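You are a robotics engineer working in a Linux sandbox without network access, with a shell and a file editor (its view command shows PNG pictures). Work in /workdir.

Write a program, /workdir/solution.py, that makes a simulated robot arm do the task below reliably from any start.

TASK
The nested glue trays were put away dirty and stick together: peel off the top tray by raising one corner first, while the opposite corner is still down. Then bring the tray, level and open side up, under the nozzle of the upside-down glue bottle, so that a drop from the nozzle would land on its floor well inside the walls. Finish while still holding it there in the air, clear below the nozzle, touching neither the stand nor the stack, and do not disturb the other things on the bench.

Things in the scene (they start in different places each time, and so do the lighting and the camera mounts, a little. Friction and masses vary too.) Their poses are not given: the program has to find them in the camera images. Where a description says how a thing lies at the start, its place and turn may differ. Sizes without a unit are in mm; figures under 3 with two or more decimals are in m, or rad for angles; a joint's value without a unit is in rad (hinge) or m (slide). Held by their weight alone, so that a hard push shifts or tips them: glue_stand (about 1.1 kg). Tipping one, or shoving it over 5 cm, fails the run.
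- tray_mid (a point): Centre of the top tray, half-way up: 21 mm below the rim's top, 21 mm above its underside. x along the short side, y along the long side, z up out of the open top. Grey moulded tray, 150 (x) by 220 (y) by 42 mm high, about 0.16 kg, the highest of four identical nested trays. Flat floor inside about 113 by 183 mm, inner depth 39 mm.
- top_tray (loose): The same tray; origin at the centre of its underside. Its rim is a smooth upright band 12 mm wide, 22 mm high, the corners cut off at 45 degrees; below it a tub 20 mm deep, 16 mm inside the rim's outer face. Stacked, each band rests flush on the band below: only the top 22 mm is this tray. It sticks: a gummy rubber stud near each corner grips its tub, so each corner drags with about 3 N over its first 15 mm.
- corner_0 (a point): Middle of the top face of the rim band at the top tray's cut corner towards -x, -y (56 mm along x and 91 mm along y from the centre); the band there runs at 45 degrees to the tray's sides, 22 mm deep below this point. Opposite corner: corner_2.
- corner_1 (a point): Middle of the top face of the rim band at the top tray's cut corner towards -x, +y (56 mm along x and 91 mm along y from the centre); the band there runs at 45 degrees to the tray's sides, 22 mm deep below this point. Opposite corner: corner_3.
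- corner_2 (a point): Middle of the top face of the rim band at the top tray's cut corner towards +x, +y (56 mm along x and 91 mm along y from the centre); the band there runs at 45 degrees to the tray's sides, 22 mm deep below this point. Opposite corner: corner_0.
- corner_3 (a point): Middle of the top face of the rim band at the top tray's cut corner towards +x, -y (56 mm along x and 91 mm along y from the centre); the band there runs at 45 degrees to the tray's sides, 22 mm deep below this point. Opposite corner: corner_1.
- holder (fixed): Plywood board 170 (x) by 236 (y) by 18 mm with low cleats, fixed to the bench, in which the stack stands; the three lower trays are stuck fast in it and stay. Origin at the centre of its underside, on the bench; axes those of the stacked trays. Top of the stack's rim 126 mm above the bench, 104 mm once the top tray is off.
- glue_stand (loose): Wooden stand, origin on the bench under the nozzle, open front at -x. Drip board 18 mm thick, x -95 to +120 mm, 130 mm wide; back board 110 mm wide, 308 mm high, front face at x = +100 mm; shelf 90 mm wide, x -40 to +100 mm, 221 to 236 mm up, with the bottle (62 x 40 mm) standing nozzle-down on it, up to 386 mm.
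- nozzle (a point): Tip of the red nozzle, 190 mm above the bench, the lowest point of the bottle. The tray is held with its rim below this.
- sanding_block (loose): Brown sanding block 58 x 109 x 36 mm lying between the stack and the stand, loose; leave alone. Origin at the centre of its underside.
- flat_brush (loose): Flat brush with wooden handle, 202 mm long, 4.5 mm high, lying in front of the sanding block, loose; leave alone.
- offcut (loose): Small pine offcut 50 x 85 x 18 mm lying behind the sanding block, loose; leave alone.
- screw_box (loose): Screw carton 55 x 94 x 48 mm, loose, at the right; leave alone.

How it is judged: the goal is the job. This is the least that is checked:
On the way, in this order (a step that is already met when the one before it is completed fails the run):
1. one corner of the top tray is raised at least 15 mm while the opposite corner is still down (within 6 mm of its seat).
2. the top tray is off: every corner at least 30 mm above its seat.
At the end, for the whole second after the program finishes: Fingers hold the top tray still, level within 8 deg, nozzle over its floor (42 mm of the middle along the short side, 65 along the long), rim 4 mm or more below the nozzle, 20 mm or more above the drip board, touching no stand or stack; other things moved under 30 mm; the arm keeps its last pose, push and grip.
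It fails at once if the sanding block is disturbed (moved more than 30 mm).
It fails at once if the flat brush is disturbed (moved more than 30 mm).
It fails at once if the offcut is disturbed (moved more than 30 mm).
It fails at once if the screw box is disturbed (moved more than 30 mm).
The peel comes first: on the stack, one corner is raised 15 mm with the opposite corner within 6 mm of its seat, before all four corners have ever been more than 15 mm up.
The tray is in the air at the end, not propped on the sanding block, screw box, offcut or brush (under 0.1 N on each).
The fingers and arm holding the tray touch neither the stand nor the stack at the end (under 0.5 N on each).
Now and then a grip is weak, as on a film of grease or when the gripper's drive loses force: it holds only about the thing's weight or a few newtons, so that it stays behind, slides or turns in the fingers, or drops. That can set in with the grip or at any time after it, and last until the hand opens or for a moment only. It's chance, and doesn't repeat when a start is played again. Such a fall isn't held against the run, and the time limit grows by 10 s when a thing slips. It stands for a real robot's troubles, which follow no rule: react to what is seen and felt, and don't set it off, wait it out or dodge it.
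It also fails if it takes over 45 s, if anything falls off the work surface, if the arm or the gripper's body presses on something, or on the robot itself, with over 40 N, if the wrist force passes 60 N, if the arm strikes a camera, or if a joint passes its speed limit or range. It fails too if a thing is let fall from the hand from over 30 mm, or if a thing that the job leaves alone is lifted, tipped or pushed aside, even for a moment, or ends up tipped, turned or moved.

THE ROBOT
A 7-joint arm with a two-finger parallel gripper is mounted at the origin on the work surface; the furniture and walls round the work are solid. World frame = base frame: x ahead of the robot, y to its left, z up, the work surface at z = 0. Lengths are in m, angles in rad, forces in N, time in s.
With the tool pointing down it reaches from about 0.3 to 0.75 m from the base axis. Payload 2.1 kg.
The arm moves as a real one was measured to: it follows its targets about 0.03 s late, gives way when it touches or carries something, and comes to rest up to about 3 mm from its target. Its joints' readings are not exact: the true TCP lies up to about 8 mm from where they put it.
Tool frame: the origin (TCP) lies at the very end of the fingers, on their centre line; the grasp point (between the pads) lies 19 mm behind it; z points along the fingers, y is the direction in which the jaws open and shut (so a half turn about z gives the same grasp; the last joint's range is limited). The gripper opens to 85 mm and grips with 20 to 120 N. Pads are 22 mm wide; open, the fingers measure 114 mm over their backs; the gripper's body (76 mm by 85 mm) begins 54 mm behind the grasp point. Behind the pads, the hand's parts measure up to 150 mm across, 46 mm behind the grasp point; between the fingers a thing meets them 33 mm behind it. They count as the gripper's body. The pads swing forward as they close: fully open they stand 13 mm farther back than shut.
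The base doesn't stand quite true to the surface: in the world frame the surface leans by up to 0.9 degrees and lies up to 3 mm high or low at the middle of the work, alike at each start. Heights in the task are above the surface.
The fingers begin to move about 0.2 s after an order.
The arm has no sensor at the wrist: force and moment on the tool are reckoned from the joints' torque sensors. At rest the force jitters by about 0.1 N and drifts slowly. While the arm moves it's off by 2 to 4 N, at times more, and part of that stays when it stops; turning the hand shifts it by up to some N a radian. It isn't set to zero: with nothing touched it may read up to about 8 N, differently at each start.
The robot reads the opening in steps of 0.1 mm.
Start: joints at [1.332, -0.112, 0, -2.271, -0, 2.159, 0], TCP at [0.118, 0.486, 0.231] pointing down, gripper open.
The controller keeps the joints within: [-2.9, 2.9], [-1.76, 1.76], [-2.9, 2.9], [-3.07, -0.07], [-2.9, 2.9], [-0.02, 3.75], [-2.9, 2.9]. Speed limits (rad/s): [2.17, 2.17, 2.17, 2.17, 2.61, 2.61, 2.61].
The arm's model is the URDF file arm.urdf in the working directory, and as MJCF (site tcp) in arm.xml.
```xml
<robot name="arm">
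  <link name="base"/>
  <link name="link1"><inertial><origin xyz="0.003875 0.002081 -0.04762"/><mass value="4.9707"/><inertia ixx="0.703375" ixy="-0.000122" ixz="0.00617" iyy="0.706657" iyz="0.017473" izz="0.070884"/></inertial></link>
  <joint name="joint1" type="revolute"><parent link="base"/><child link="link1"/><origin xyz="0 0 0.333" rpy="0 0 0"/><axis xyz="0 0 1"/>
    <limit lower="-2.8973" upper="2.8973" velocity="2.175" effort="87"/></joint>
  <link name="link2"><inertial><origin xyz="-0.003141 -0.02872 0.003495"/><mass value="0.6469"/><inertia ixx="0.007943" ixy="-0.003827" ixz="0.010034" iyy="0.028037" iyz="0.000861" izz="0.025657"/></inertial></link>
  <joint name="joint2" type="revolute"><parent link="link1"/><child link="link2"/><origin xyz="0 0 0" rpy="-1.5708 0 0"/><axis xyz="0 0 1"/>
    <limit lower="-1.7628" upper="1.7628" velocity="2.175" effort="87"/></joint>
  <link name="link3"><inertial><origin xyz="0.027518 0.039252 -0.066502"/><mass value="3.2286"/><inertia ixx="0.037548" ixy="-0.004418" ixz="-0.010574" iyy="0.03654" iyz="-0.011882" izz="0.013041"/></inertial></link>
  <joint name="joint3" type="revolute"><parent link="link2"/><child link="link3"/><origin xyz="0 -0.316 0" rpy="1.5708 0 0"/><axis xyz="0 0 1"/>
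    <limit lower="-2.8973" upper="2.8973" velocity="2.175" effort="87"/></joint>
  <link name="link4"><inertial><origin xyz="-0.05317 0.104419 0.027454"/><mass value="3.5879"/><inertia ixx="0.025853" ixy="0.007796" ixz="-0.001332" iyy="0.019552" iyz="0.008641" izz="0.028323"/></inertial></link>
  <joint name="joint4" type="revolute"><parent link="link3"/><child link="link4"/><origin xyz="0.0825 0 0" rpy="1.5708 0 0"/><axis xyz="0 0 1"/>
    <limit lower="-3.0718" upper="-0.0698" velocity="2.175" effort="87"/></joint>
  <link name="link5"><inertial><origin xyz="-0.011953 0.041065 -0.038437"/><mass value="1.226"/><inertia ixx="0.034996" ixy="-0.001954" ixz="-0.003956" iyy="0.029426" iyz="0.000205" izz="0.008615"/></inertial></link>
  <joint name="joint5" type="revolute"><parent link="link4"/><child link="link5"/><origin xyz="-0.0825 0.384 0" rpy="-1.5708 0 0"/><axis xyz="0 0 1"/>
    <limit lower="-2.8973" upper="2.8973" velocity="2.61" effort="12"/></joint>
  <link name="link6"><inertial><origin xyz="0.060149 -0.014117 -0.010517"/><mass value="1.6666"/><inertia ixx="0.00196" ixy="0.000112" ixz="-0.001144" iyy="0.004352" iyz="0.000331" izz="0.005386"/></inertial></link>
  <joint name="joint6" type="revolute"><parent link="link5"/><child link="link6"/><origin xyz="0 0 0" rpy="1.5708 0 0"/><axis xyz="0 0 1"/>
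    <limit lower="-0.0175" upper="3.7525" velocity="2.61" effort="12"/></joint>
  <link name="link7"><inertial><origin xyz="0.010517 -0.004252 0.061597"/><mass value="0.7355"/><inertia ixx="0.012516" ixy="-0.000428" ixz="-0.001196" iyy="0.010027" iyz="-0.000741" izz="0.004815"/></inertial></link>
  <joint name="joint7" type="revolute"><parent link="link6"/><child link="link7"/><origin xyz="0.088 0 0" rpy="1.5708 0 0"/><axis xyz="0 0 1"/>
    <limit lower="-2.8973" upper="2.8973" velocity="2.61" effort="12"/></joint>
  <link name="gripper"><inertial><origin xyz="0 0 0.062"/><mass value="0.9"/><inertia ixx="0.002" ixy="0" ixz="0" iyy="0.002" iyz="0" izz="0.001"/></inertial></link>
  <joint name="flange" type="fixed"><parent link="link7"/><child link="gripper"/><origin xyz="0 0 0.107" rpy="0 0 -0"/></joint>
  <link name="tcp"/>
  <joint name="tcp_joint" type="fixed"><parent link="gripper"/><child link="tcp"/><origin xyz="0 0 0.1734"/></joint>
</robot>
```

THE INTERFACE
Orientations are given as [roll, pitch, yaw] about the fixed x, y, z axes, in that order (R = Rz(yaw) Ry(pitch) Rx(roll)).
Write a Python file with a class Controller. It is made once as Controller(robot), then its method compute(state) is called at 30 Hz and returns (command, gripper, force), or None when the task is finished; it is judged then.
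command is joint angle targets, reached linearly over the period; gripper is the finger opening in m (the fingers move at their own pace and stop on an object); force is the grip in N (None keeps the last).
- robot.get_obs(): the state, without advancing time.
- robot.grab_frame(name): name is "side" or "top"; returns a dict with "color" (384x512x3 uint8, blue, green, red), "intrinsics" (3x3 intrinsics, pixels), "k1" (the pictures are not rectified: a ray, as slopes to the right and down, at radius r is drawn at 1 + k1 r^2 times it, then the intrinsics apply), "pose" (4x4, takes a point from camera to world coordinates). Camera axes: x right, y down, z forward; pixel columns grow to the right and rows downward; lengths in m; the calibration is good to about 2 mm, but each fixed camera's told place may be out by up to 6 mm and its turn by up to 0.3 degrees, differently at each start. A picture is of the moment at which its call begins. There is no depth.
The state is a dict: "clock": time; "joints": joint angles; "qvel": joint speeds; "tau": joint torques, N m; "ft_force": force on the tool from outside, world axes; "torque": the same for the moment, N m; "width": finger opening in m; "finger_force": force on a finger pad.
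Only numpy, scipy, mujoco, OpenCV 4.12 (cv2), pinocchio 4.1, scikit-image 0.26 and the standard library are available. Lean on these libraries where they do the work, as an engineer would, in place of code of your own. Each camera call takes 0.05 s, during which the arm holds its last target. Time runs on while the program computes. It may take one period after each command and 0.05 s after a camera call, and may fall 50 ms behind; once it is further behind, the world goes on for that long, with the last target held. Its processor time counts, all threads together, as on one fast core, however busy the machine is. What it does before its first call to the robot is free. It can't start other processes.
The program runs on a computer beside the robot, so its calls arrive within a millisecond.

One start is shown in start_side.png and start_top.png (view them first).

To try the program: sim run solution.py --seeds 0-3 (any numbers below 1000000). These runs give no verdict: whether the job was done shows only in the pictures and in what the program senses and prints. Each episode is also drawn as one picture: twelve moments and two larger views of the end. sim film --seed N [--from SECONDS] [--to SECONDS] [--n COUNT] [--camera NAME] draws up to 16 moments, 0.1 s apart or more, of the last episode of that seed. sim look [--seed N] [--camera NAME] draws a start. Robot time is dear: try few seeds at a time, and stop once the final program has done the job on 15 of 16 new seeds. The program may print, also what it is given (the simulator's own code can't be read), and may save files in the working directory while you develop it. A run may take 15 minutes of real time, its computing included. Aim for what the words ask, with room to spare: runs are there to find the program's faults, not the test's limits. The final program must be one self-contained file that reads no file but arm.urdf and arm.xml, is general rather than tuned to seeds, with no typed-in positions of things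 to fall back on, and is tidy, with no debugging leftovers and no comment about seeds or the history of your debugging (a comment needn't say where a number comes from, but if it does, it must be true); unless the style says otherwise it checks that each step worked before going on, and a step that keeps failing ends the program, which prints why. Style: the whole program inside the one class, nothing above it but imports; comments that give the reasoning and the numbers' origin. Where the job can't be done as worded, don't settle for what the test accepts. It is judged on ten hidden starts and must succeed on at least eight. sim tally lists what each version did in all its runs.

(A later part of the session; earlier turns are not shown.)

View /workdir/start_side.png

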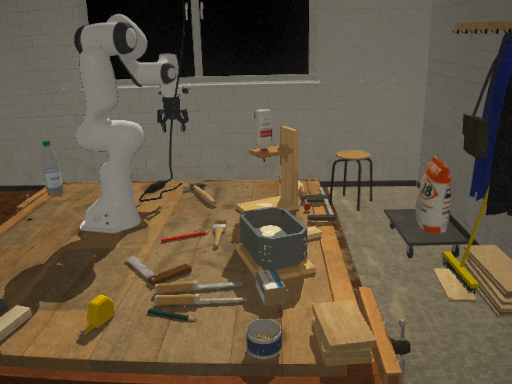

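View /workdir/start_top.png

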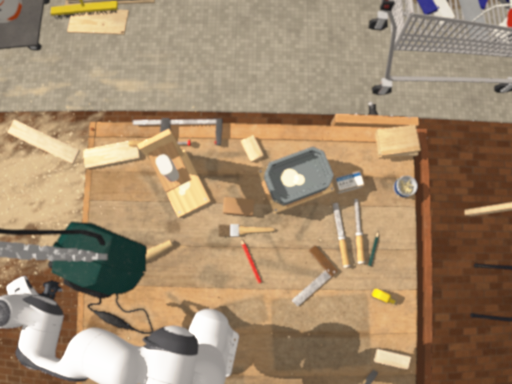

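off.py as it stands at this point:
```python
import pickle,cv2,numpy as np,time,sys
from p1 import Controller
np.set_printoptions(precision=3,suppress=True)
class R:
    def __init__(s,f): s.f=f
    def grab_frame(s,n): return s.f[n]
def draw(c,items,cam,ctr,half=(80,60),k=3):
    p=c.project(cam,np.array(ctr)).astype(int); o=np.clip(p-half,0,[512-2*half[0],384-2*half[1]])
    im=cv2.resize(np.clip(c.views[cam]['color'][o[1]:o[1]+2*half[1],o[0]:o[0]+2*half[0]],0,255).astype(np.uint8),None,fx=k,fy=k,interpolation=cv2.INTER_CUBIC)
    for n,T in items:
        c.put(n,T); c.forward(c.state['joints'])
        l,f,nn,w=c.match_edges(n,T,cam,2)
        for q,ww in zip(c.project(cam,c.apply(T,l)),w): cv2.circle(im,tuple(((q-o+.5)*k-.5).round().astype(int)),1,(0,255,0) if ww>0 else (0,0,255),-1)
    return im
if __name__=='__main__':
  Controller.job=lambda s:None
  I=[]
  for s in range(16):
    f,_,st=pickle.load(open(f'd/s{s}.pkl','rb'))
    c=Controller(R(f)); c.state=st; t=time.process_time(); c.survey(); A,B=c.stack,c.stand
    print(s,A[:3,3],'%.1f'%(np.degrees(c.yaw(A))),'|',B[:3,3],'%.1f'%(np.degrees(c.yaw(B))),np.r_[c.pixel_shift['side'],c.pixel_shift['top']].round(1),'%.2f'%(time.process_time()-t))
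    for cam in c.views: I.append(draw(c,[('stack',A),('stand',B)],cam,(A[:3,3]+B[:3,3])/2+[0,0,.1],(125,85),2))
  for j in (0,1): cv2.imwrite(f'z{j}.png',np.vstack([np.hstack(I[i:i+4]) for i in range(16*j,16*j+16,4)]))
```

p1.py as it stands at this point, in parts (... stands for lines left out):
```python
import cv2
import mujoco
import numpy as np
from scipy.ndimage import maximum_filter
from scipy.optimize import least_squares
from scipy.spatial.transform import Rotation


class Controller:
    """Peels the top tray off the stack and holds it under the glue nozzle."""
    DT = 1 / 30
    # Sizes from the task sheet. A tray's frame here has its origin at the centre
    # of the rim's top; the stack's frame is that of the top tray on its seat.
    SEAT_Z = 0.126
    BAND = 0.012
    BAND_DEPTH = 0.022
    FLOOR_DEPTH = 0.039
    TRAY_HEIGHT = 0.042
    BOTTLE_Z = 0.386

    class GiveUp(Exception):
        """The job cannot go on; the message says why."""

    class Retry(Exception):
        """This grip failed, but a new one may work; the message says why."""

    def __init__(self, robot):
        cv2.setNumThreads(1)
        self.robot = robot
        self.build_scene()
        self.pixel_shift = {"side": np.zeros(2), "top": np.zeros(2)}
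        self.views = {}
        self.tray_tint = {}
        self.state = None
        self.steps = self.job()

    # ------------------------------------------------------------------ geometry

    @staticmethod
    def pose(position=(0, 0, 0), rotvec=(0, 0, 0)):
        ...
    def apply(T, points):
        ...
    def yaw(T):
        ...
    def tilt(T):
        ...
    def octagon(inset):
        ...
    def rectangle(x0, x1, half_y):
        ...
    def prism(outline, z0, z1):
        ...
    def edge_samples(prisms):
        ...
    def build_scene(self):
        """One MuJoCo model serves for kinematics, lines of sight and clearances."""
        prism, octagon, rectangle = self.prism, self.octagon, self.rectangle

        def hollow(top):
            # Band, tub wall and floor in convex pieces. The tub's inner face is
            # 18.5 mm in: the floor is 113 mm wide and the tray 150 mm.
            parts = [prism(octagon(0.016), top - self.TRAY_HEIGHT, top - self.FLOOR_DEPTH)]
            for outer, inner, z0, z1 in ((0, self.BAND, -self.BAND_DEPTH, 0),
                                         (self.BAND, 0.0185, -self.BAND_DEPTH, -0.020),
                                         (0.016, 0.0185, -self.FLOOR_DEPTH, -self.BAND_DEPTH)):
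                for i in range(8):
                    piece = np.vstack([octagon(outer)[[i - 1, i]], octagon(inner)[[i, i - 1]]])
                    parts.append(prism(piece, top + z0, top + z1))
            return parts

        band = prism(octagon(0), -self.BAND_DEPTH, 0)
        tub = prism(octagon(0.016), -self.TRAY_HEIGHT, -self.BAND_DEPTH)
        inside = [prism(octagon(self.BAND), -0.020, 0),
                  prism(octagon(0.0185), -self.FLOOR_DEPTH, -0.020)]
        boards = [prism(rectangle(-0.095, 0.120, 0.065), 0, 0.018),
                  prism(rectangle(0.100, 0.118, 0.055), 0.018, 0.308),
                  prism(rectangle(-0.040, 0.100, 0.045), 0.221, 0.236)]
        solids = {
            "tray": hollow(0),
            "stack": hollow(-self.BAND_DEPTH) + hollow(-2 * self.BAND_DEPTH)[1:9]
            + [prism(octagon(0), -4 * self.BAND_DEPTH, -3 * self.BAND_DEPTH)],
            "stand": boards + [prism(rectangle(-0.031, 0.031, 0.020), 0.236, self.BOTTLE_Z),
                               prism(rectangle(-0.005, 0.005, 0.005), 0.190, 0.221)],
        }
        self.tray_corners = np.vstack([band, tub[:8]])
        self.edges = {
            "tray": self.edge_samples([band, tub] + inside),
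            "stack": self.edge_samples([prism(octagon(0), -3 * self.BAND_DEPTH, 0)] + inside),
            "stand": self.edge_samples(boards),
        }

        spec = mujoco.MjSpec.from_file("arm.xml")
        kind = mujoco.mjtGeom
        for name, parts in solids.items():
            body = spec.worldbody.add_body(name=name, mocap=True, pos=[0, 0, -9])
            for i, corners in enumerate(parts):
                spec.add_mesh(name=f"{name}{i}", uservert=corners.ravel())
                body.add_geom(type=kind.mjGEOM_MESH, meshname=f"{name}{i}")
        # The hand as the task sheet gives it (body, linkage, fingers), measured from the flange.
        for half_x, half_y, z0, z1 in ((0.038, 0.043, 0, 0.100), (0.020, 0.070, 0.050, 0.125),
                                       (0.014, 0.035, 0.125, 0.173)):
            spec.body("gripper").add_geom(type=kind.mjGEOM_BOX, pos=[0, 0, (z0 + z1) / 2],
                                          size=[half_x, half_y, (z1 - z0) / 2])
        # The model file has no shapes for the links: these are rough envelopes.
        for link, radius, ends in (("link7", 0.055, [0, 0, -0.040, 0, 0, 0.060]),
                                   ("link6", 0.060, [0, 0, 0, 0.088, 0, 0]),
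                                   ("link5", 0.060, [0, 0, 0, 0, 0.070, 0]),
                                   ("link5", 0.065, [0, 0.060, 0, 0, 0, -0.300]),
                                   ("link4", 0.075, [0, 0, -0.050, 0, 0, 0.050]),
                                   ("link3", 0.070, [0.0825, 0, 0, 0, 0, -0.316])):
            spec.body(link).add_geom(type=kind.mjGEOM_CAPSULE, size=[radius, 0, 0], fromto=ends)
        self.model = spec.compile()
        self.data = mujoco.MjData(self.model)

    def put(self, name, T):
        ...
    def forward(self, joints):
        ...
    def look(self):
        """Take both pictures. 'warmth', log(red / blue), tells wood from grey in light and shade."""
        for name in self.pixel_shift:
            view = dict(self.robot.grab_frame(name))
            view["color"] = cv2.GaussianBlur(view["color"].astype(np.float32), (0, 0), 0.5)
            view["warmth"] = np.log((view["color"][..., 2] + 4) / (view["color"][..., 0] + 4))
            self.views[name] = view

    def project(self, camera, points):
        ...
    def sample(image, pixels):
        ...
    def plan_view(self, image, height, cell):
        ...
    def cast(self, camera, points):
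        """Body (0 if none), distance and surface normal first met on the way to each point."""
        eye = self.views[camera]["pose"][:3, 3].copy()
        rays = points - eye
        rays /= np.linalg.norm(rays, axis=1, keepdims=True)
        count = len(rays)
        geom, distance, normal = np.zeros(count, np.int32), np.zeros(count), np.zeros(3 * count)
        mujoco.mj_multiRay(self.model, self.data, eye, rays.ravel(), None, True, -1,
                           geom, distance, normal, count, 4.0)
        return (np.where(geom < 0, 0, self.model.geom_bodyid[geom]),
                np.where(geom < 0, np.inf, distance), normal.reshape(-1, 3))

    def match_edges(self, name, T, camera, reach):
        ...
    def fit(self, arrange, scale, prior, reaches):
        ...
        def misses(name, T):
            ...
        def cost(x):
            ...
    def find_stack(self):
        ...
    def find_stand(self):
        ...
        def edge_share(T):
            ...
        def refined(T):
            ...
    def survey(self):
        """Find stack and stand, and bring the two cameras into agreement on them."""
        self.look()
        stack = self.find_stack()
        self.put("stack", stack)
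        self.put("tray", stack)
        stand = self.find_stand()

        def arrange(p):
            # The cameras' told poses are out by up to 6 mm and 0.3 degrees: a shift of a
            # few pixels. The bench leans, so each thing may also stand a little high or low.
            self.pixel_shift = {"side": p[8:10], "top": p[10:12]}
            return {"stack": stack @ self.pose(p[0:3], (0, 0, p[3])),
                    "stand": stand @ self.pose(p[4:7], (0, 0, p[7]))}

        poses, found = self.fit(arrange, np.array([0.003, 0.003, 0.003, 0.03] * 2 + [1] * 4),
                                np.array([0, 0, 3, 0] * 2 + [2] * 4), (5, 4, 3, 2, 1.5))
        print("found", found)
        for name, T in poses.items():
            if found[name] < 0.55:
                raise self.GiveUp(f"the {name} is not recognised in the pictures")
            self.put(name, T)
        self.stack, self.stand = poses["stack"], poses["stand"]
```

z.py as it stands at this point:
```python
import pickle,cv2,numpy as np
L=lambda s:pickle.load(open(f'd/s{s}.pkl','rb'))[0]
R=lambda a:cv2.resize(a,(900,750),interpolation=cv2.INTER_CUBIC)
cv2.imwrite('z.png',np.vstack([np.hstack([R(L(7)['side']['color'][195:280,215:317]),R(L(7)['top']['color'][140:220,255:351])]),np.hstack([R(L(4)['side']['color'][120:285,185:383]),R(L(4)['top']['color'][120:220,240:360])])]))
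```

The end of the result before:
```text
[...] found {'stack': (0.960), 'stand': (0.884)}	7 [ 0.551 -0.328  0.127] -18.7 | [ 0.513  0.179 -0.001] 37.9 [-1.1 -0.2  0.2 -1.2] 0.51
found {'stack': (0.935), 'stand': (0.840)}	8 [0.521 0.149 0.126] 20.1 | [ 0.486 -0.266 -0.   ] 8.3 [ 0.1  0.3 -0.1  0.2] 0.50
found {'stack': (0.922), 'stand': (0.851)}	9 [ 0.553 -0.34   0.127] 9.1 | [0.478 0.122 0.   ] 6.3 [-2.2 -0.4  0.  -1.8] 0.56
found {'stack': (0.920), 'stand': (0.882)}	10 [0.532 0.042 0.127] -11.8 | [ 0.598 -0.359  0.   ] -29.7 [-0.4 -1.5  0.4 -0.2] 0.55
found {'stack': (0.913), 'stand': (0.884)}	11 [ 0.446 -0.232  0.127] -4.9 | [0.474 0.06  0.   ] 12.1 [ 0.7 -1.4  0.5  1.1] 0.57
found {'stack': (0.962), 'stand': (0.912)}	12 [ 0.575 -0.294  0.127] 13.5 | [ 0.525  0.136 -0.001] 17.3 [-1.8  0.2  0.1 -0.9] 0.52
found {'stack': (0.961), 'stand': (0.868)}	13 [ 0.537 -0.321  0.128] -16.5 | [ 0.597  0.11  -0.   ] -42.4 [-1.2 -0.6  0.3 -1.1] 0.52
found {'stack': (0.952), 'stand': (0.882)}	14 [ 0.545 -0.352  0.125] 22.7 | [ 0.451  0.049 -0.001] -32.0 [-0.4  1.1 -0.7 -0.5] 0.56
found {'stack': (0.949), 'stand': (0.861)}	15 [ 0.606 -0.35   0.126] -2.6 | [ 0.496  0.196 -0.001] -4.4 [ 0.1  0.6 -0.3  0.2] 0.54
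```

```bash
cd /workdir; python3 - <<'E'
s=open('p1.py').read()
s=s.replace('''    BOTTLE_Z = 0.386
''','''    BOTTLE_Z = 0.386

    # The tray is held by the middle of a short side, which is called its -y end. There its
    # weight does not twist it between the pads, and the hand stays well in front of the shelf.
    # The tips go 17 mm down the 22 mm band: above the inner ledge and the next tray's band.
    GRIP_POINT = np.array([0, -0.104, -0.017])
    GRIP_FORCE = 100
    # 26 mm to spare on each side of the band, for camera and arm errors of up to 8 mm each.
    STRADDLE = 0.064
    # Rim height for leaving the stack: 44 mm above the seat, where the task asks for 30.
    LIFT_Z = 0.170
    # The rim's centre at the end, in the stand's frame: 26 mm of air to the back board,
    # 50 mm to the nozzle, and the drop lands 55 mm from each of the three nearest walls.
    GOAL = np.array([-0.036, 0, 0.140])
''')
s=s.replace('''        self.state = None
''','''        self.arm_offset = np.zeros(3)
        self.state = None
        self.opening, self.force = self.STRADDLE, self.GRIP_FORCE
        self.held_width = None
''')
s=s.replace('''        # The hand as the task''','''        # Plain hulls of tray and stack for clearances, in a group that sight lines ignore.
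        for name, corners in (("tray", self.tray_corners),
                              ("stack", prism(octagon(0), -self.SEAT_Z, -self.BAND_DEPTH))):
            spec.add_mesh(name=name, uservert=corners.ravel())
            spec.body(name).add_geom(name=name, type=kind.mjGEOM_MESH, meshname=name, group=1)
        # The hand as the task''')
s=s.replace('''        mujoco.mj_multiRay(self.model, self.data, eye, rays.ravel(), None, True, -1,''','''        groups = np.array([1, 0, 0, 0, 0, 0], np.uint8)
        mujoco.mj_multiRay(self.model, self.data, eye, rays.ravel(), groups, True, -1,''')
s=s.replace('''            view["color"] = cv2''','''            view["pose"] = self.pose(self.arm_offset) @ view["pose"]
            view["color"] = cv2''')
s=s.replace('        print("found", found)\n','')
open('p1.py','w').write(s)
E
cat > p2.py <<'E'

    def see_tray(self, guess, reaches=(5, 4, 3, 2, 1.5)):
        """The loose tray's pose near `guess` in the last pictures, and the share of edges found."""
        poses, found = self.fit(lambda p: {"tray": guess @ self.pose(p[:3], p[3:])},
                                np.array([0.003] * 3 + [0.03] * 3), 0.5, reaches)
        return poses["tray"], found["tray"]

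    # -------------------------------------------------------------------- motion

    def inverse(self, T, joints):
        """Newton steps from `joints`; joint 3 stays put, which keeps the elbow up."""
        joints, used, J = joints.copy(), [0, 1, 3, 4, 5, 6], np.zeros((6, 7))
        for _ in range(12):
            now = self.forward(joints)
            error = np.r_[T[:3, 3] - now[:3, 3], self.turn(now, T)]
            if np.abs(error).max() < 2e-5:
                low, high = self.model.jnt_range.T
                return joints if np.all((joints > low + 0.03) & (joints < high - 0.03)) else None
            mujoco.mj_comPos(self.model, self.data)
            mujoco.mj_jacSite(self.model, self.data, J[:3], J[3:], 0)
            joints[used] += np.clip(np.linalg.solve(J[:, used], error), -0.5, 0.5)
        return None

    @staticmethod
    def turn(A, B):
        """The rotation vector, in world axes, that turns pose A into pose B."""
        return Rotation.from_matrix(B[:3, :3] @ A[:3, :3].T).as_rotvec()

    def hand(self):
        return self.forward(self.state["joints"])

    def line(self, A, B):
        turn = self.turn(A, B)

        def path(s):
            T = self.pose(rotvec=s * turn) @ A
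            T[:3, 3] = (1 - s) * A[:3, 3] + s * B[:3, 3]
            return T
        return path

    def swing(self, A, B, dip, lead):
        """A path round the base, drawn in by `dip` half-way, turning early by `lead`, sinking late."""
        turn = self.turn(A, B)
        a, b = (np.array([np.hypot(*T[:2, 3]), np.arctan2(T[1, 3], T[0, 3])]) for T in (A, B))

        def path(s):
            radius, bearing = (1 - s) * a + s * b
            radius -= dip * np.sin(np.pi * s)
            T = self.pose(rotvec=(s + lead * np.sin(np.pi * s)) * turn) @ A
            T[:3, 3] = (radius * np.cos(bearing), radius * np.sin(bearing),
                        A[2, 3] + s ** 4 * (B[2, 3] - A[2, 3]))
            return T
        return path

    def clearance(self, path, joints, tray_in_hand=None, count=25):
        """The least gap to stand and stack along a path (-1 if out of reach), and the end joints."""
        model = self.model
        arm = np.flatnonzero(model.body_mocapid[model.geom_bodyid] < 0)
        fixed = [model.geom("stack").id, *np.flatnonzero(model.geom_bodyid == model.body("stand").id)]
        moving = [*arm] + ([] if tray_in_hand is None else [model.geom("tray").id])
        gap = 0.05
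        for s in np.linspace(0, 1, count):
            joints = self.inverse(path(s), joints)
            if joints is None:
                return -1, None
            if tray_in_hand is not None:
                self.put("tray", path(s) @ tray_in_hand)
                self.forward(joints)
            gap = min(gap, *(mujoco.mj_geomDistance(model, self.data, a, b, 0.05, None)
                             for a in moving for b in fixed))
        return gap, joints

    def route(self, A, B, joints, tray_in_hand=None):
        """The most direct swing that is no tighter than its own ends: (gap, path, end joints)."""
        best = (-1, None, None)
        for dip in (0, 0.04, 0.08, 0.12, 0.16, 0.20):
            for lead in (0,) if tray_in_hand is None else (0, -0.25, 0.25):
                path = self.swing(A, B, dip, lead)
                gap, end = self.clearance(path, joints, tray_in_hand)
                if gap > best[0]:
                    best = (gap, path, end)
                    if gap + 0.002 > min(self.clearance(lambda s: T, q, tray_in_hand, 1)[0]
                                         for T, q in ((A, joints), (B, end))):
                        return best
        return best

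    def step(self, T=None):
        """One control period, with the TCP ordered to T."""
        if T is not None:
            joints = self.inverse(T, self.joints)
            if joints is None:
                raise self.GiveUp("the hand would have to go out of reach")
            self.target, self.joints = T, joints
        yield self.joints + self.trim, self.opening, self.force

    def wait(self, seconds):
        """Hold still; returns the mean force on the tool over the last 0.1 s."""
        forces = []
        for _ in range(round(seconds / self.DT)):
            yield from self.step()
            forces.append(self.state["ft_force"])
        return np.mean(forces[-3:], axis=0)

    def follow(self, path, speed):
        """Run a path with a smooth start and stop, at a mean of `speed` m/s and 0.8 rad/s at most."""
        count = 20
        poses = [path(s) for s in np.linspace(0, 1, count + 1)]
        joints = [self.joints]
        for T in poses[1:]:
            joints.append(self.inverse(T, joints[-1]))
            if joints[-1] is None:
                raise self.GiveUp("the hand would have to go out of reach")
        length = np.linalg.norm(np.diff(np.array(poses)[:, :3, 3], axis=0), axis=1).sum()
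        # The cosine profile peaks at 1.57 times its mean: 1.3 rad/s against a limit of 2.17.
        seconds = max(0.3, length / speed, np.abs(np.diff(joints, axis=0)).max() * count / 0.8)
        for phase in np.linspace(0, np.pi, int(seconds / self.DT) + 2)[1:]:
            yield from self.step(path((1 - np.cos(phase)) / 2))

    def move(self, T, speed):
        yield from self.follow(self.line(self.target, T), speed)

    def settle(self):
        """The arm stops up to 3 mm short; trim the orders until the readings agree."""
        for _ in range(12):
            yield from self.step()
            self.trim = np.clip(self.trim + 0.25 * (self.joints - self.state["joints"]), -0.01, 0.01)

    # ----------------------------------------------------------------------- job

    def goal(self):
        return self.stand @ self.pose(self.GOAL, (0, 0, -np.pi / 2))

    def grip(self, tray):
        """Go to the better short side and grip its band. Returns the tray's pose, as felt."""
        options = []
        for end in (0, np.pi):
            for flip in ((np.pi, 0, 0), (0, np.pi, 0)):
                turned = tray @ self.pose(rotvec=(0, 0, end))
                hold = self.pose(self.GRIP_POINT, flip)
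                hover = turned @ self.pose((0, 0.004, 0.045)) @ hold
                if np.linalg.norm(self.turn(self.target, hover)) > 2.8:
                    continue
                gap, path, joints = self.route(self.target, hover, self.joints)
                if path is None:
                    continue
                lifted = self.pose((*turned[:2, 3], self.LIFT_Z), (0, 0, self.yaw(turned)))
                onward, _, last = self.route(lifted @ hold, self.goal() @ hold, joints, np.linalg.inv(hold))
                if last is None: continue
                travel = np.abs(joints - self.joints).max() + np.abs(last - joints).max()
                print('opt', end, flip, gap, onward, travel)
                options.append((min(gap, 0.04) + 2 * min(onward, 0.02) - 0.002 * travel, turned, hold, path))
        _, tray, hold, path = max(options, key=lambda o: o[0])
        self.mark('go')
        yield from self.follow(path, 0.35)
        at = lambda y, z: tray @ self.pose((0, y, z)) @ hold
        local = lambda: self.apply(np.linalg.inv(tray), self.hand()[:3, 3]) - self.GRIP_POINT
        self.mark('down')
        yield from self.move(at(0.004, -0.008), 0.08)
        zero = yield from self.wait(0.2)
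        self.mark('touch')
        for z in np.arange(-0.008, -0.05, -0.025 * self.DT):
            yield from self.step(at(0.004, z))
            if (self.state["ft_force"] - zero) @ tray[:3, 2] > 8: break
        z = local()[2] + 0.0065 + 0.022
        print('dz', z)
        self.mark('up')
        yield from self.move(at(0, z), 0.06)
        yield from self.settle()
        zero = yield from self.wait(0.2)
        self.mark('close')
        self.force = 20
        y = 0
        while self.state["width"] > 0.014:
            self.opening = max(0, self.opening - 0.04 * self.DT)
            yield from self.step()
            push = (self.state["ft_force"] - zero) @ tray[:3, 1]
            if abs(push) > 2.5:
                y = local()[1] + np.sign(push) * (self.state["width"] - self.BAND) / 2
                break
        print('dy', y, self.state['width'])
        self.mark('centre')
        yield from self.move(at(y, z), 0.04)
        self.opening, self.force = 0, self.GRIP_FORCE
        yield from self.wait(0.7)
        self.arm_offset = tray[:3, :3] @ (0, y, z)
        self.stack, self.stand, tray = (self.pose(self.arm_offset) @ T for T in (self.stack, self.stand, tray))
        self.put("stack", self.stack); self.put("stand", self.stand)
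        return tray, hold

    def job(self):
        self.joints, self.trim = np.array(self.state["joints"]), np.zeros(7)
        self.target = self.hand()
        self.survey()
        tray, hold = yield from self.grip(self.stack)
        inv = np.linalg.inv(hold)
        self.check('gripped', inv, tray)
        pivot = tray @ self.pose((0.060, 0.095, -0.022))
        axis = np.array([-1, 1, 0]) / np.sqrt(2)
        tipped = lambda s: pivot @ self.pose(rotvec=axis * 0.15 * s) @ np.linalg.inv(pivot) @ tray @ hold
        yield from self.follow(tipped, 0.02)
        yield from self.wait(0.2)
        self.check('peeled', inv, tray)
        yield from self.move(self.pose((0, 0, 0.044)) @ tray @ hold, 0.02)
        yield from self.wait(0.2)
        self.check('lifted', inv, tray)
        gap, path, _ = self.route(self.target, self.goal() @ hold, self.joints, inv)
        yield from self.follow(path, 0.15)
        yield from self.wait(0.3)
        self.check('end', inv, self.stand)

    def compute(self, state):
        self.state = state
        try:
            return next(self.steps, None)
        except self.GiveUp as reason:
            print(f"Giving up: {reason}")
            return None
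E
cat > wrap.py <<'E'


import pickle,hashlib
np.set_printoptions(precision=1,suppress=True,linewidth=200)
Base=Controller
class Controller(Base):
    def __init__(s,r):
        s.log=[];s.frames=[];s.tag='';super().__init__(r)
    def mark(s,t): s.tag=t
    def look(s):
        super().look(); s.frames.append((s.tag,{k:dict(v) for k,v in s.views.items()},s.state))
    def check(s,tag,inv,ref):
        s.tag=tag; s.look(); g=s.hand()@inv; T,f=s.see_tray(g); D=np.linalg.inv(g)@T
        C=s.apply(np.linalg.inv(ref)@T,[(-.056,-.091,0),(.056,-.091,0),(-.056,.091,0),(.056,.091,0),(0,0,0)])*1e3
        print(tag,'t %.1f found %.2f'%(s.state['clock'],f),'dp',D[:3,3]*1e3,'drot',np.degrees(s.turn(np.eye(4),D)),'corners',C[:4,2],'ctr',C[4],'w %.1f ff %.1f'%(s.state['width']*1e3,s.state['finger_force']))
    def compute(s,st):
        r=super().compute(st)
        s.log.append((s.tag,st,s.target,s.hand(),s.opening))
        if r is None:
            h=hashlib.md5(s.frames[0][1]['top']['pose'].tobytes()).hexdigest()[:6]; print('ID',h)
            pickle.dump((s.log,s.frames),open(f'd/r{h}.pkl','wb'))
        return r
E
cat p1.py p2.py wrap.py > dev.py; time sim run dev.py --seeds 0-1
```

```text
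seed 0: stopped at 1.93 s: the arm or the gripper's body pressed on something with over 40 N (arm wrist1 on reel_lead_c3) (1.93 s, 0.88 s of it while the program computed)
  peaks (forces smoothed over 0.04 s; joint_speed as a share of its limit): {'wrist_N': 38.2, 'joint_speed': 0.5}
  printed:
    opt 0 (3.141592653589793, 0, 0) 0.05 0.0 1.9433523115245812
    opt 3.141592653589793 (0, 3.141592653589793, 0) 0.05 0.0 3.9309708127144947
seed 1: stopped at 1.37 s: the arm or the gripper's body pressed on something with over 40 N (arm wrist2 on reel_lead_c3) (1.37 s, 0.68 s of it while the program computed)
  peaks (forces smoothed over 0.04 s; joint_speed as a share of its limit): {'wrist_N': 25.73, 'joint_speed': 0.36}
  printed:
    opt 0 (3.141592653589793, 0, 0) 0.0029944476307365076 0.0 5.1505681952938875
    opt 3.141592653589793 (0, 3.141592653589793, 0) 0.04919276739461254 -0.001841120523480853 2.5438164984379807
seed 0 drawn, picture: /workdir/pics/film_18_0.png
seed 1 drawn, picture: /workdir/pics/film_18_1.png
2 run

real	0m11.083s
user	0m0.031s
sys	0m0.013s
```

View /workdir/pics/film_18_1.png

```bash
cd /workdir; cat > z.py <<'E'
import pickle,cv2,numpy as np
L=lambda s:pickle.load(open(f'd/s{s}.pkl','rb'))[0]
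def crop(a,x0,y0,w,h,k,g):
    im=cv2.resize((255*(a[y0:y0+h,x0:x0+w]/255)**g).astype(np.uint8),None,fx=k,fy=k,interpolation=cv2.INTER_CUBIC)
    for x in range(0,w,20): cv2.putText(im,f'|{x+x0}',(x*k,12),0,.4,(0,255,255))
    for y in range(0,h,20): cv2.putText(im,f'_{y+y0}',(0,y*k),0,.4,(0,255,255))
    return im
cv2.imwrite('z.png',np.vstack([np.hstack([crop(L(s)['side']['color'],60,0,200,220,4,.55),crop(L(s)['top']['color'],0,164,260,220,4,.7)]) for s in (1,10)]))
E
python3 z.py
```

View /workdir/z.png

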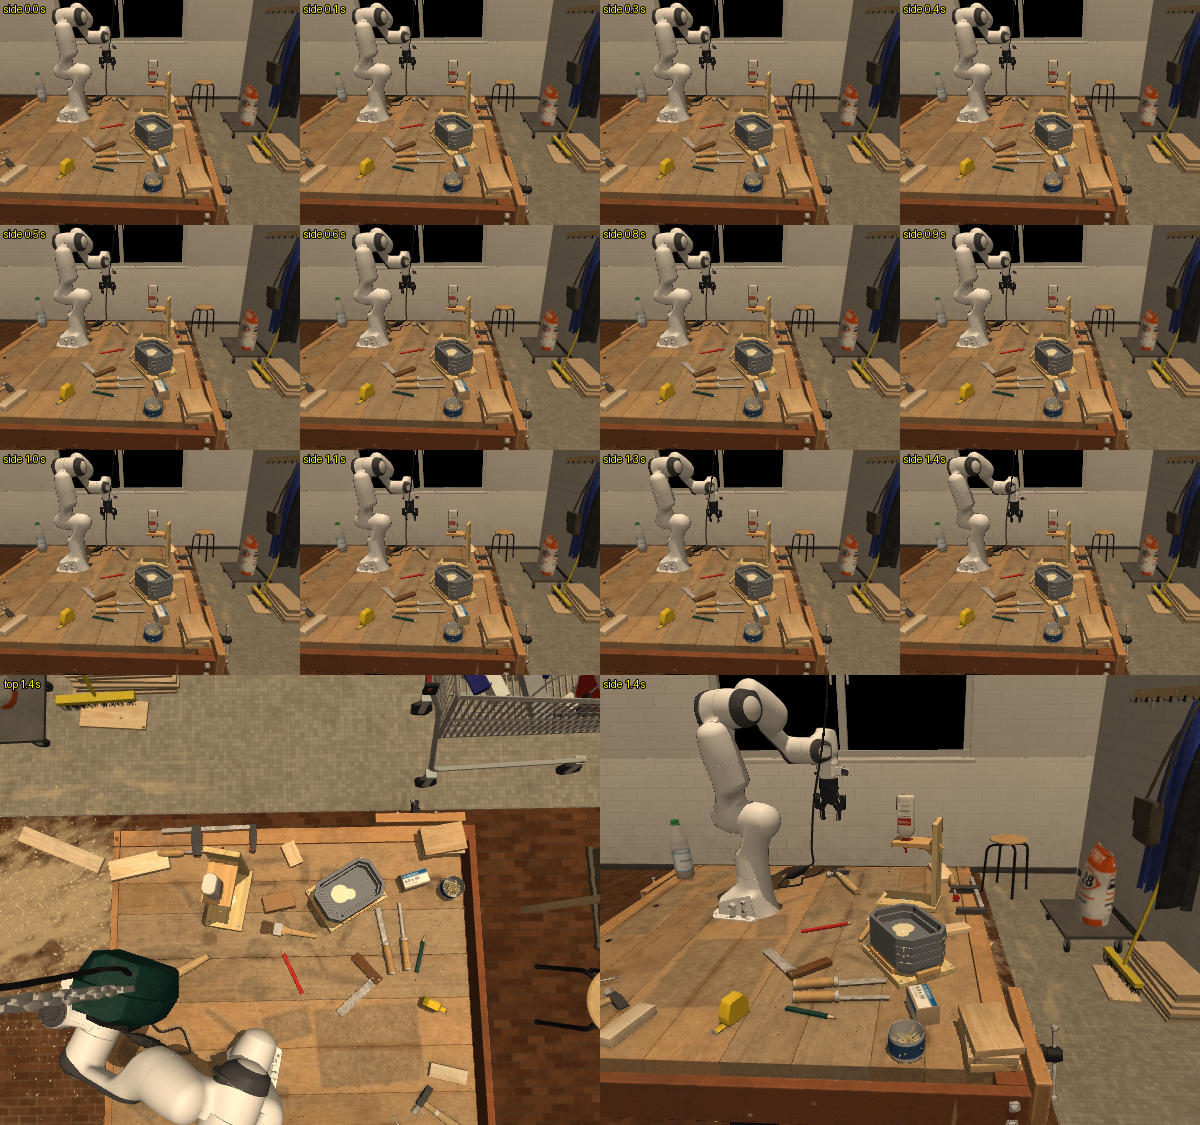

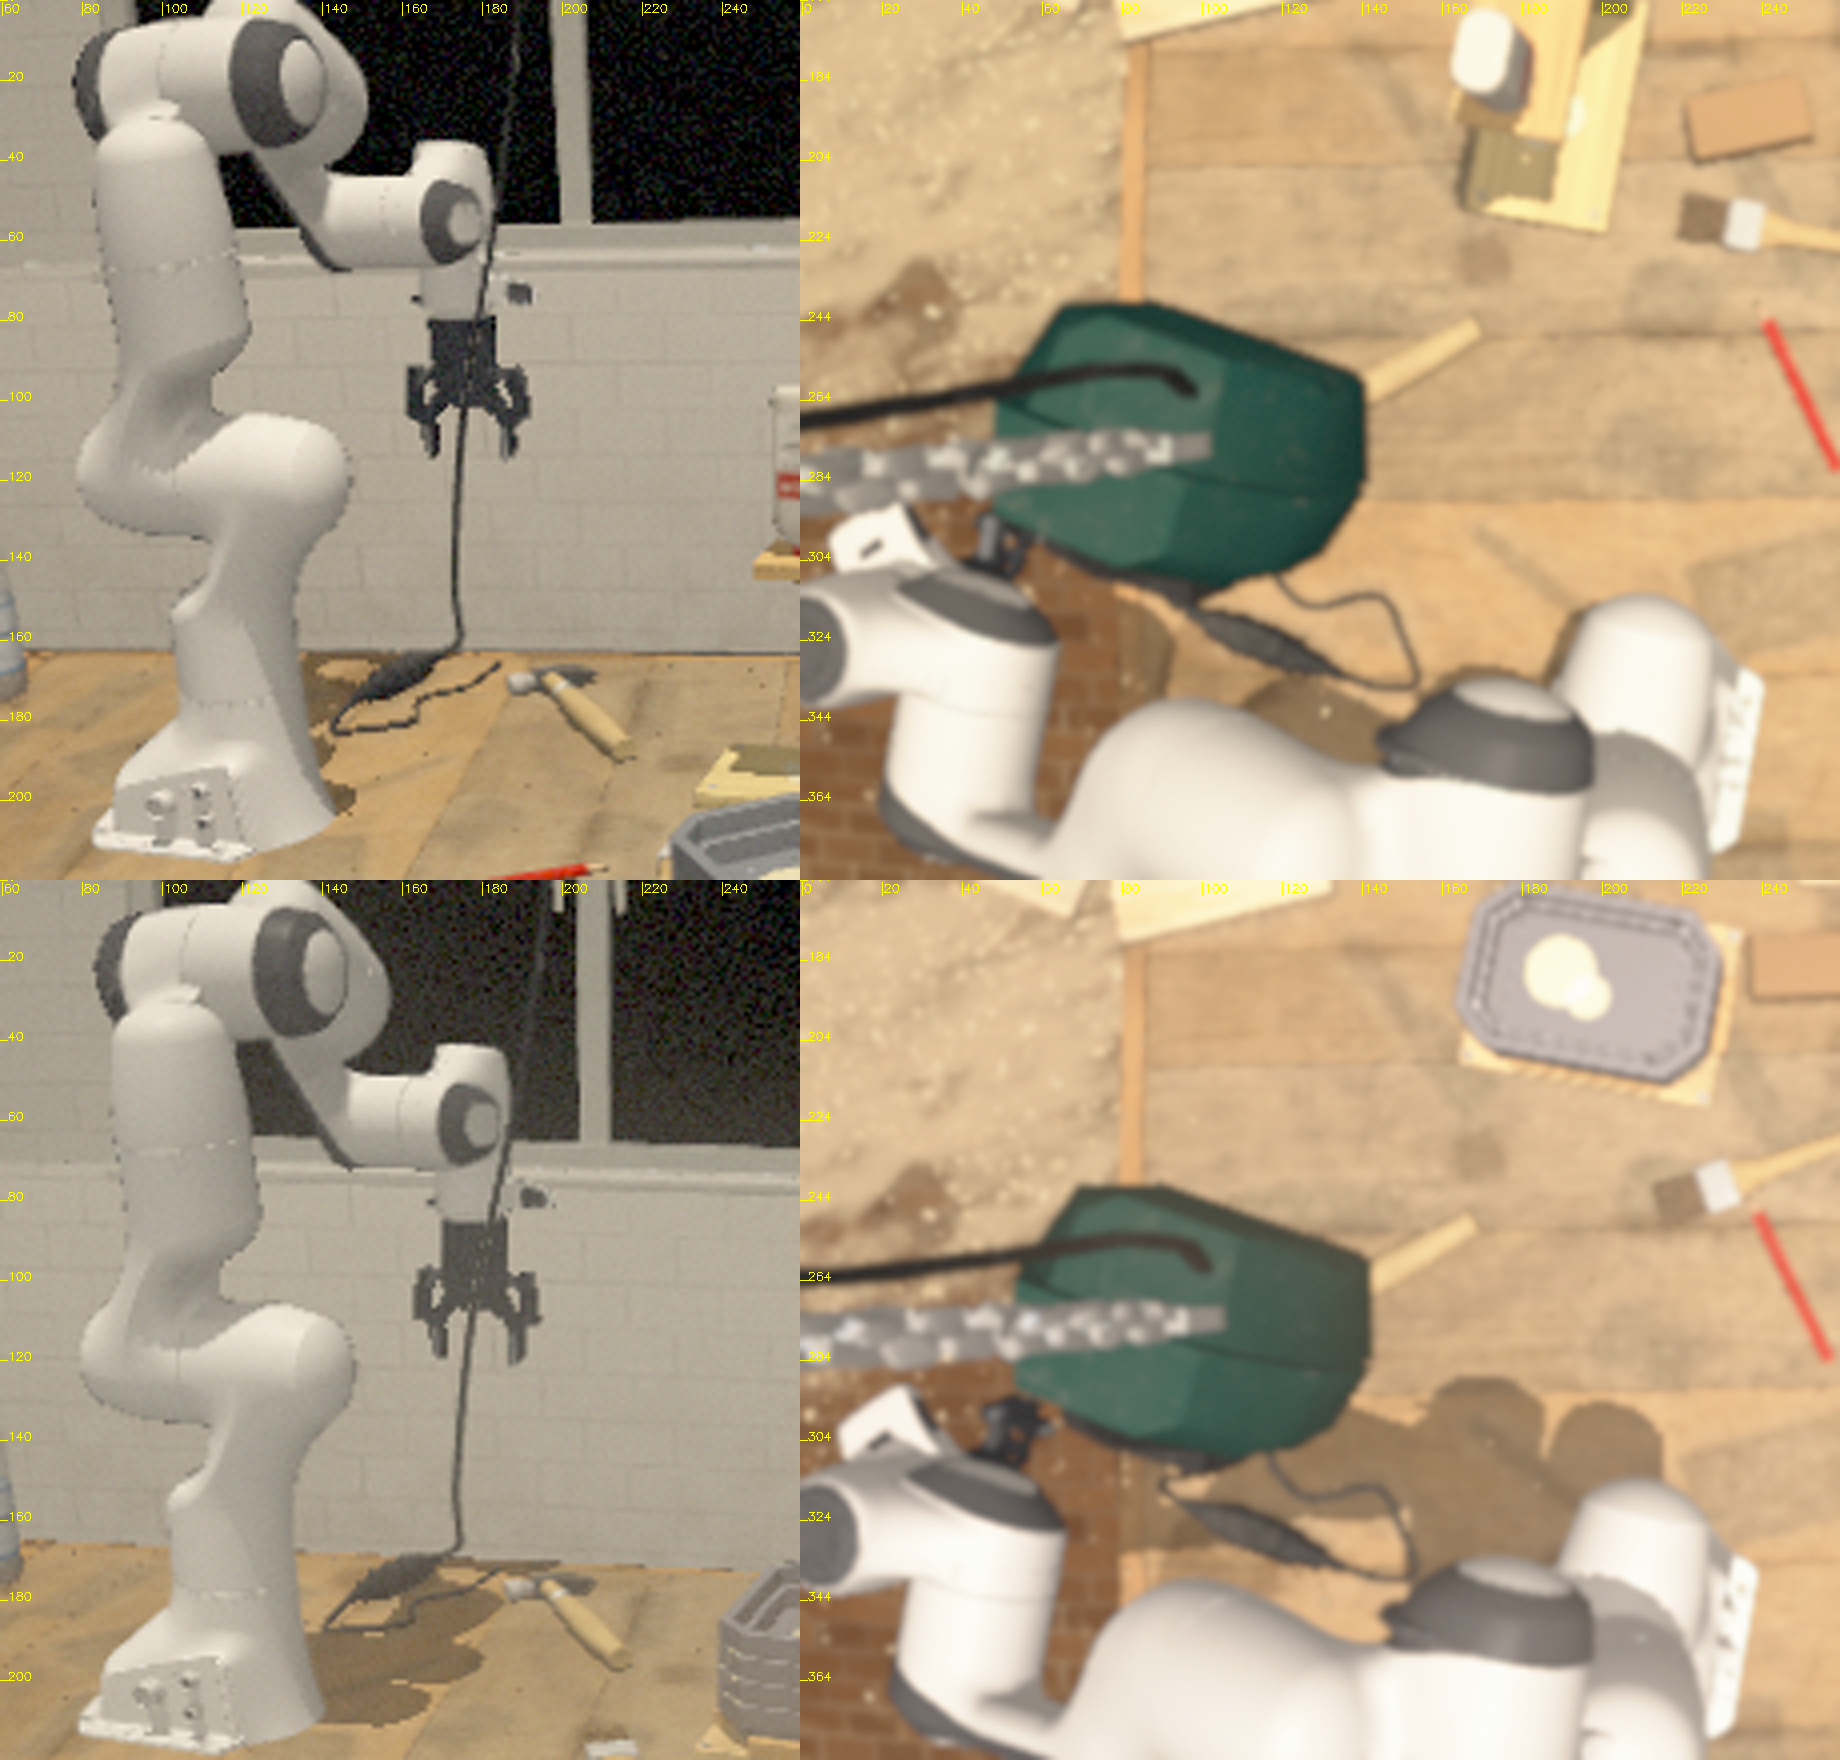

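```bash
cd /workdir; cat > tri.py <<'E'
import pickle,cv2,numpy as np
np.set_printoptions(precision=3,suppress=True)
L=lambda s:pickle.load(open(f'd/s{s}.pkl','rb'))[0]
def ray(v,p):
    u=cv2.undistortPoints(np.array([[p]],float),v['intrinsics'],np.array([v['k1'],0,0,0]))[0,0]
    d=v['pose'][:3,:3]@np.r_[u,1];return v['pose'][:3,3],d/np.linalg.norm(d)
def tri(*R):
    A=sum(np.eye(3)-np.outer(d,d) for o,d in R);b=sum((np.eye(3)-np.outer(d,d))@o for o,d in R);x=np.linalg.solve(A,b)
    return x,max(np.linalg.norm(np.cross(x-o,d)) for o,d in R)
f=L(10)
print('foot',tri(ray(f['side'],(174,167)),ray(f['top'],(90,314))))
print('plug',tri(ray(f['side'],(157,175)),ray(f['top'],(114,328))))
for p in [(174,160),(174,145),(175,125),(177,108),(183,85),(186,62),(191,35),(197,2)]:
    o,d=ray(f['side'],p);print(p,[ (o+d*(y-o[1])/d[1]) for y in (.2,.3,.4,.5)])
for p in [(103,274),(140,274),(120,280)]:
    o,d=ray(f['top'],p);print(p,[ (o+d*(z-o[2])/d[2]) for z in (1.2,1.1,1.,.9,.7,.5)])
# reel parallax
R=[]
for s in range(16):
    v=L(s)['top'];a=v['color'].astype(float);m=(a[...,1]>a[...,2]*1.2+3)&(a.sum(2)<330);m[:220]=0;m[:,170:]=0
    ys,xs=np.nonzero(m);h=cv2.convexHull(np.c_[xs,ys]);M=cv2.moments(h);R.append(ray(v,(M['m10']/M['m00'],M['m01']/M['m00'])))
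print(tri(*R)); print(np.ptp([o for o,d in R],axis=0),np.ptp([L(s)['side']['pose'][:3,3] for s in range(16)],axis=0))
E
python3 tri.py
```

```text
foot (array([0.092, 0.448, 0.036]), np.float64(0.0024484003381774907))
plug (array([0.037, 0.362, 0.023]), np.float64(0.0048296288076130275))
(174, 160) [array([0.156, 0.2  , 0.144]), array([0.129, 0.3  , 0.114]), array([0.103, 0.4  , 0.084]), array([0.077, 0.5  , 0.054])]
(174, 145) [array([0.158, 0.2  , 0.206]), array([0.132, 0.3  , 0.18 ]), array([0.106, 0.4  , 0.153]), array([0.08 , 0.5  , 0.127])]
(175, 125) [array([0.166, 0.2  , 0.286]), array([0.14 , 0.3  , 0.265]), array([0.114, 0.4  , 0.243]), array([0.089, 0.5  , 0.222])]
(177, 108) [array([0.176, 0.2  , 0.353]), array([0.151, 0.3  , 0.335]), array([0.126, 0.4  , 0.318]), array([0.101, 0.5  , 0.3  ])]
(183, 85) [array([0.202, 0.2  , 0.44 ]), array([0.179, 0.3  , 0.428]), array([0.156, 0.4  , 0.416]), array([0.132, 0.5  , 0.404])]
(186, 62) [array([0.216, 0.2  , 0.525]), array([0.193, 0.3  , 0.518]), array([0.171, 0.4  , 0.511]), array([0.148, 0.5  , 0.505])]
(191, 35) [array([0.237, 0.2  , 0.622]), array([0.216, 0.3  , 0.621]), array([0.194, 0.4  , 0.62 ]), array([0.173, 0.5  , 0.619])]
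(197, 2) [array([0.26 , 0.2  , 0.736]), array([0.241, 0.3  , 0.742]), array([0.221, 0.4  , 0.748]), array([0.201, 0.5  , 0.755])]
(103, 274) [array([0.269, 0.019, 1.2  ]), array([0.267, 0.052, 1.1  ]), array([0.264, 0.084, 1.   ]), array([0.262, 0.117, 0.9  ]), array([0.257, 0.182, 0.7  ]), array([0.251, 0.247, 0.5  ])]
(140, 274) [array([ 0.269, -0.023,  1.2  ]), array([0.266, 0.001, 1.1  ]), array([0.264, 0.026, 1.   ]), array([0.261, 0.05 , 0.9  ]), array([0.256, 0.098, 0.7  ]), array([0.25 , 0.147, 0.5  ])]
(120, 280) [array([ 0.263, -0.   ,  1.2  ]), array([0.259, 0.029, 1.1  ]), array([0.255, 0.057, 1.   ]), array([0.251, 0.086, 0.9  ]), array([0.243, 0.143, 0.7  ]), array([0.235, 0.201, 0.5  ])]
(array([0.265, 0.056, 1.117]), np.float64(0.01042139721975482))
[0.028 0.031 0.034] [0.033 0.04  0.03 ]
```

```bash
cd /workdir; python3 - <<'E'
s=open('p2.py').read()
s=s.replace('''    def grip(self, tray):''','''    def leave_start(self):
        """Swing away, tuck in, and come round to the front close to the base.

        The cable reel's lead hangs between the start pose and the work. Triangulated from
        the two cameras, it runs 0.38 m from the base axis at bearings of 60 to 70 degrees.
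        """
        start = self.target
        first = np.arctan2(start[1, 3], start[0, 3])
        polar = PchipInterpolator([0, 0.18, 0.40, 0.60, 1], [
            (np.hypot(*start[:2, 3]), first), (0.46, 1.62), (0.34, 1.62), (0.27, 1.35), (0.27, 0.5)])

        def path(s):
            radius, bearing = polar(s)
            T = self.pose(rotvec=(0, 0, bearing - first)) @ start
            T[:2, 3] = radius * np.cos(bearing), radius * np.sin(bearing)
            return T
        yield from self.follow(path, 0.35)

    def grip(self, tray):''').replace("        self.survey()\n","        self.survey()\n        yield from self.leave_start()\n")
open('p2.py','w').write(s)
s=open('p1.py').read()
s=s.replace("from scipy.nd","from scipy.interpolate import PchipInterpolator\nfrom scipy.nd")
open('p1.py','w').write(s)
E
cat p1.py p2.py > cur.py; cat > t.py <<'E'
import pickle,numpy as np,mujoco,cv2
from cur import Controller
from off import R
I=[]
for s in range(16):
    f,_,st=pickle.load(open(f'd/s{s}.pkl','rb'))
    c=Controller(R(f)); c.state=st; c.look()
    z,x=np.mgrid[.75:0:-.003,0:.3:.003]; I.append(c.sample(f['side']['color'],c.project('side',np.dstack([x,x*0+.35,z]))))
cv2.imwrite('z.png',np.hstack(I))
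f,_,st=pickle.load(open(f'd/s0.pkl','rb'))
c=Controller(R(f)); c.state=st; c.survey()
m=c.model;d=c.data
for x in np.linspace(-.1,0,11):
    c.put('tray',c.goal()@c.pose((0,x,0)));c.forward(st['joints'])
    print([round(mujoco.mj_geomDistance(m,d,m.geom('tray').id,b,.05,None),4) for b in np.flatnonzero(m.geom_bodyid==m.body('stand').id)],end=' ')
    c.put('tray',c.stack@c.pose((0,x,0.044)));c.forward(st['joints']);print(mujoco.mj_geomDistance(m,d,m.geom('tray').id,m.geom('stack').id,.05,None))
E
python3 t.py
```

View /workdir/z.png

```text
[0.05, 0.05, 0.05, 0.05, 0.05] 0.024000000667569136
[0.05, 0.05, 0.05, 0.05, 0.05] 0.02400000066756914
[0.05, 0.05, 0.05, 0.05, 0.05] 0.024000000667569132
[0.05, 0.05, 0.05, 0.05, 0.05] 0.0
[0.05, 0.05, 0.05, 0.05, 0.0] 0.02400000066756913
[0.05, 0.05, 0.05, 0.05, 0.05] 0.024000000667569132
[0.05, 0.05, 0.05, 0.05, 0.05] 0.024000000667569132
[0.05, 0.05, 0.05, 0.05, 0.05] 0.024000000667569136
[0.05, 0.046, 0.05, 0.05, 0.05] 0.024000000667569132
[0.05, 0.036, 0.05, 0.05, 0.0] 0.024000000667569132
[0.05, 0.026, 0.05, 0.05, 0.05] 0.024000000667569136
```

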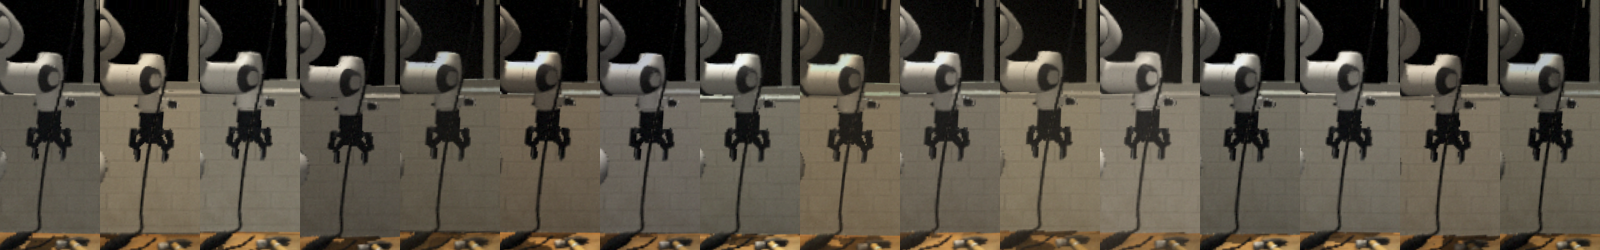

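```bash
cd /workdir; python3 - <<'E'
s=open('p2.py').read()
s=s.replace('''            gap = min(gap, *(mujoco.mj_geomDistance(model, self.data, a, b, 0.05, None)
''','''            # On parallel faces the distance query can fail, and then says exactly zero.
            gap = min(gap, *(mujoco.mj_geomDistance(model, self.data, a, b, 0.05, None) or gap
''')
s=s.replace('''            (np.hypot(*start[:2, 3]), first), (0.46, 1.62), (0.34, 1.62), (0.27, 1.35), (0.27, 0.5)])''','''            (np.hypot(*start[:2, 3]), first, 0), (0.46, 1.62, -0.2), (0.34, 1.62, -0.5),
            (0.27, 1.35, -0.6), (0.27, 0.5, -0.6)])''').replace("radius, bearing = polar(s)","radius, bearing, twist = polar(s)").replace("bearing - first)","bearing - first + twist)")
open('p2.py','w').write(s)
s=open('p1.py').read()
s=s.replace('''                                   ("link6"''','''                                   ("link7", 0.025, [0, 0, 0.080, 0.055, 0.055, 0.080]),
                                   ("link6"''')
open('p1.py','w').write(s)
E
cat p1.py p2.py > cur.py; cat > t.py <<'E'
import pickle,numpy as np,mujoco,cv2
src=open('cur.py').read().replace("        self.model = spec.compile()","""        P=[(.09,.45,.04),(.115,.37,.18),(.135,.355,.3),(.185,.345,.5),(.255,.2,.74)]
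        b=spec.worldbody.add_body(name='lead',mocap=True)
        for p,q in zip(P,P[1:]): b.add_geom(type=kind.mjGEOM_CAPSULE,size=[.006,0,0],fromto=[*p,*q])
        self.model = spec.compile()""")
exec(src)
from off import R
f,_,st=pickle.load(open(f'd/s0.pkl','rb'))
c=Controller(R(f)); c.state=st; c.joints=st['joints'];c.trim=0;c.target=c.hand()
m=c.model;d=c.data
for i,(q,_,_) in enumerate(c.leave_start()):
    c.forward(q)
    if i%8==0: print(i,q,min((round(mujoco.mj_geomDistance(m,d,a,b,.2,None),3),int(a)) for a in np.flatnonzero(m.body_mocapid[m.geom_bodyid]<0) for b in np.flatnonzero(m.geom_bodyid==m.body('lead').id)))
E
python3 t.py
```

```text
0 [ 1.333 -0.113  0.    -2.273 -0.     2.159  0.   ] (0.037, 2)
8 [ 1.381 -0.118  0.    -2.279  0.     2.159  0.021] (0.055, 2)
16 [ 1.497 -0.144  0.    -2.308  0.     2.162  0.077] (0.096, 8)
24 [ 1.612 -0.206  0.    -2.375  0.     2.167  0.17 ] (0.108, 8)
32 [ 1.62  -0.346  0.    -2.512  0.001  2.164  0.315] (0.086, 8)
40 [ 1.619 -0.595  0.    -2.714  0.001  2.117  0.482] (0.073, 8)
48 [ 1.511 -0.829  0.    -2.859  0.001  2.028  0.571] (0.054, 6)
56 [ 1.29  -0.924  0.    -2.906  0.001  1.981  0.599] (0.063, 7)
64 [ 1.069 -0.924  0.    -2.906  0.001  1.981  0.599] (0.041, 5)
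72 [ 0.852 -0.924  0.    -2.906  0.001  1.981  0.599] (0.04, 5)
80 [ 0.667 -0.924  0.    -2.906  0.001  1.981  0.599] (0.065, 5)
88 [ 0.543 -0.924  0.    -2.907  0.001  1.981  0.599] (0.089, 5)
96 [ 0.499 -0.924  0.    -2.906  0.001  1.981  0.599] (0.098, 5)
```

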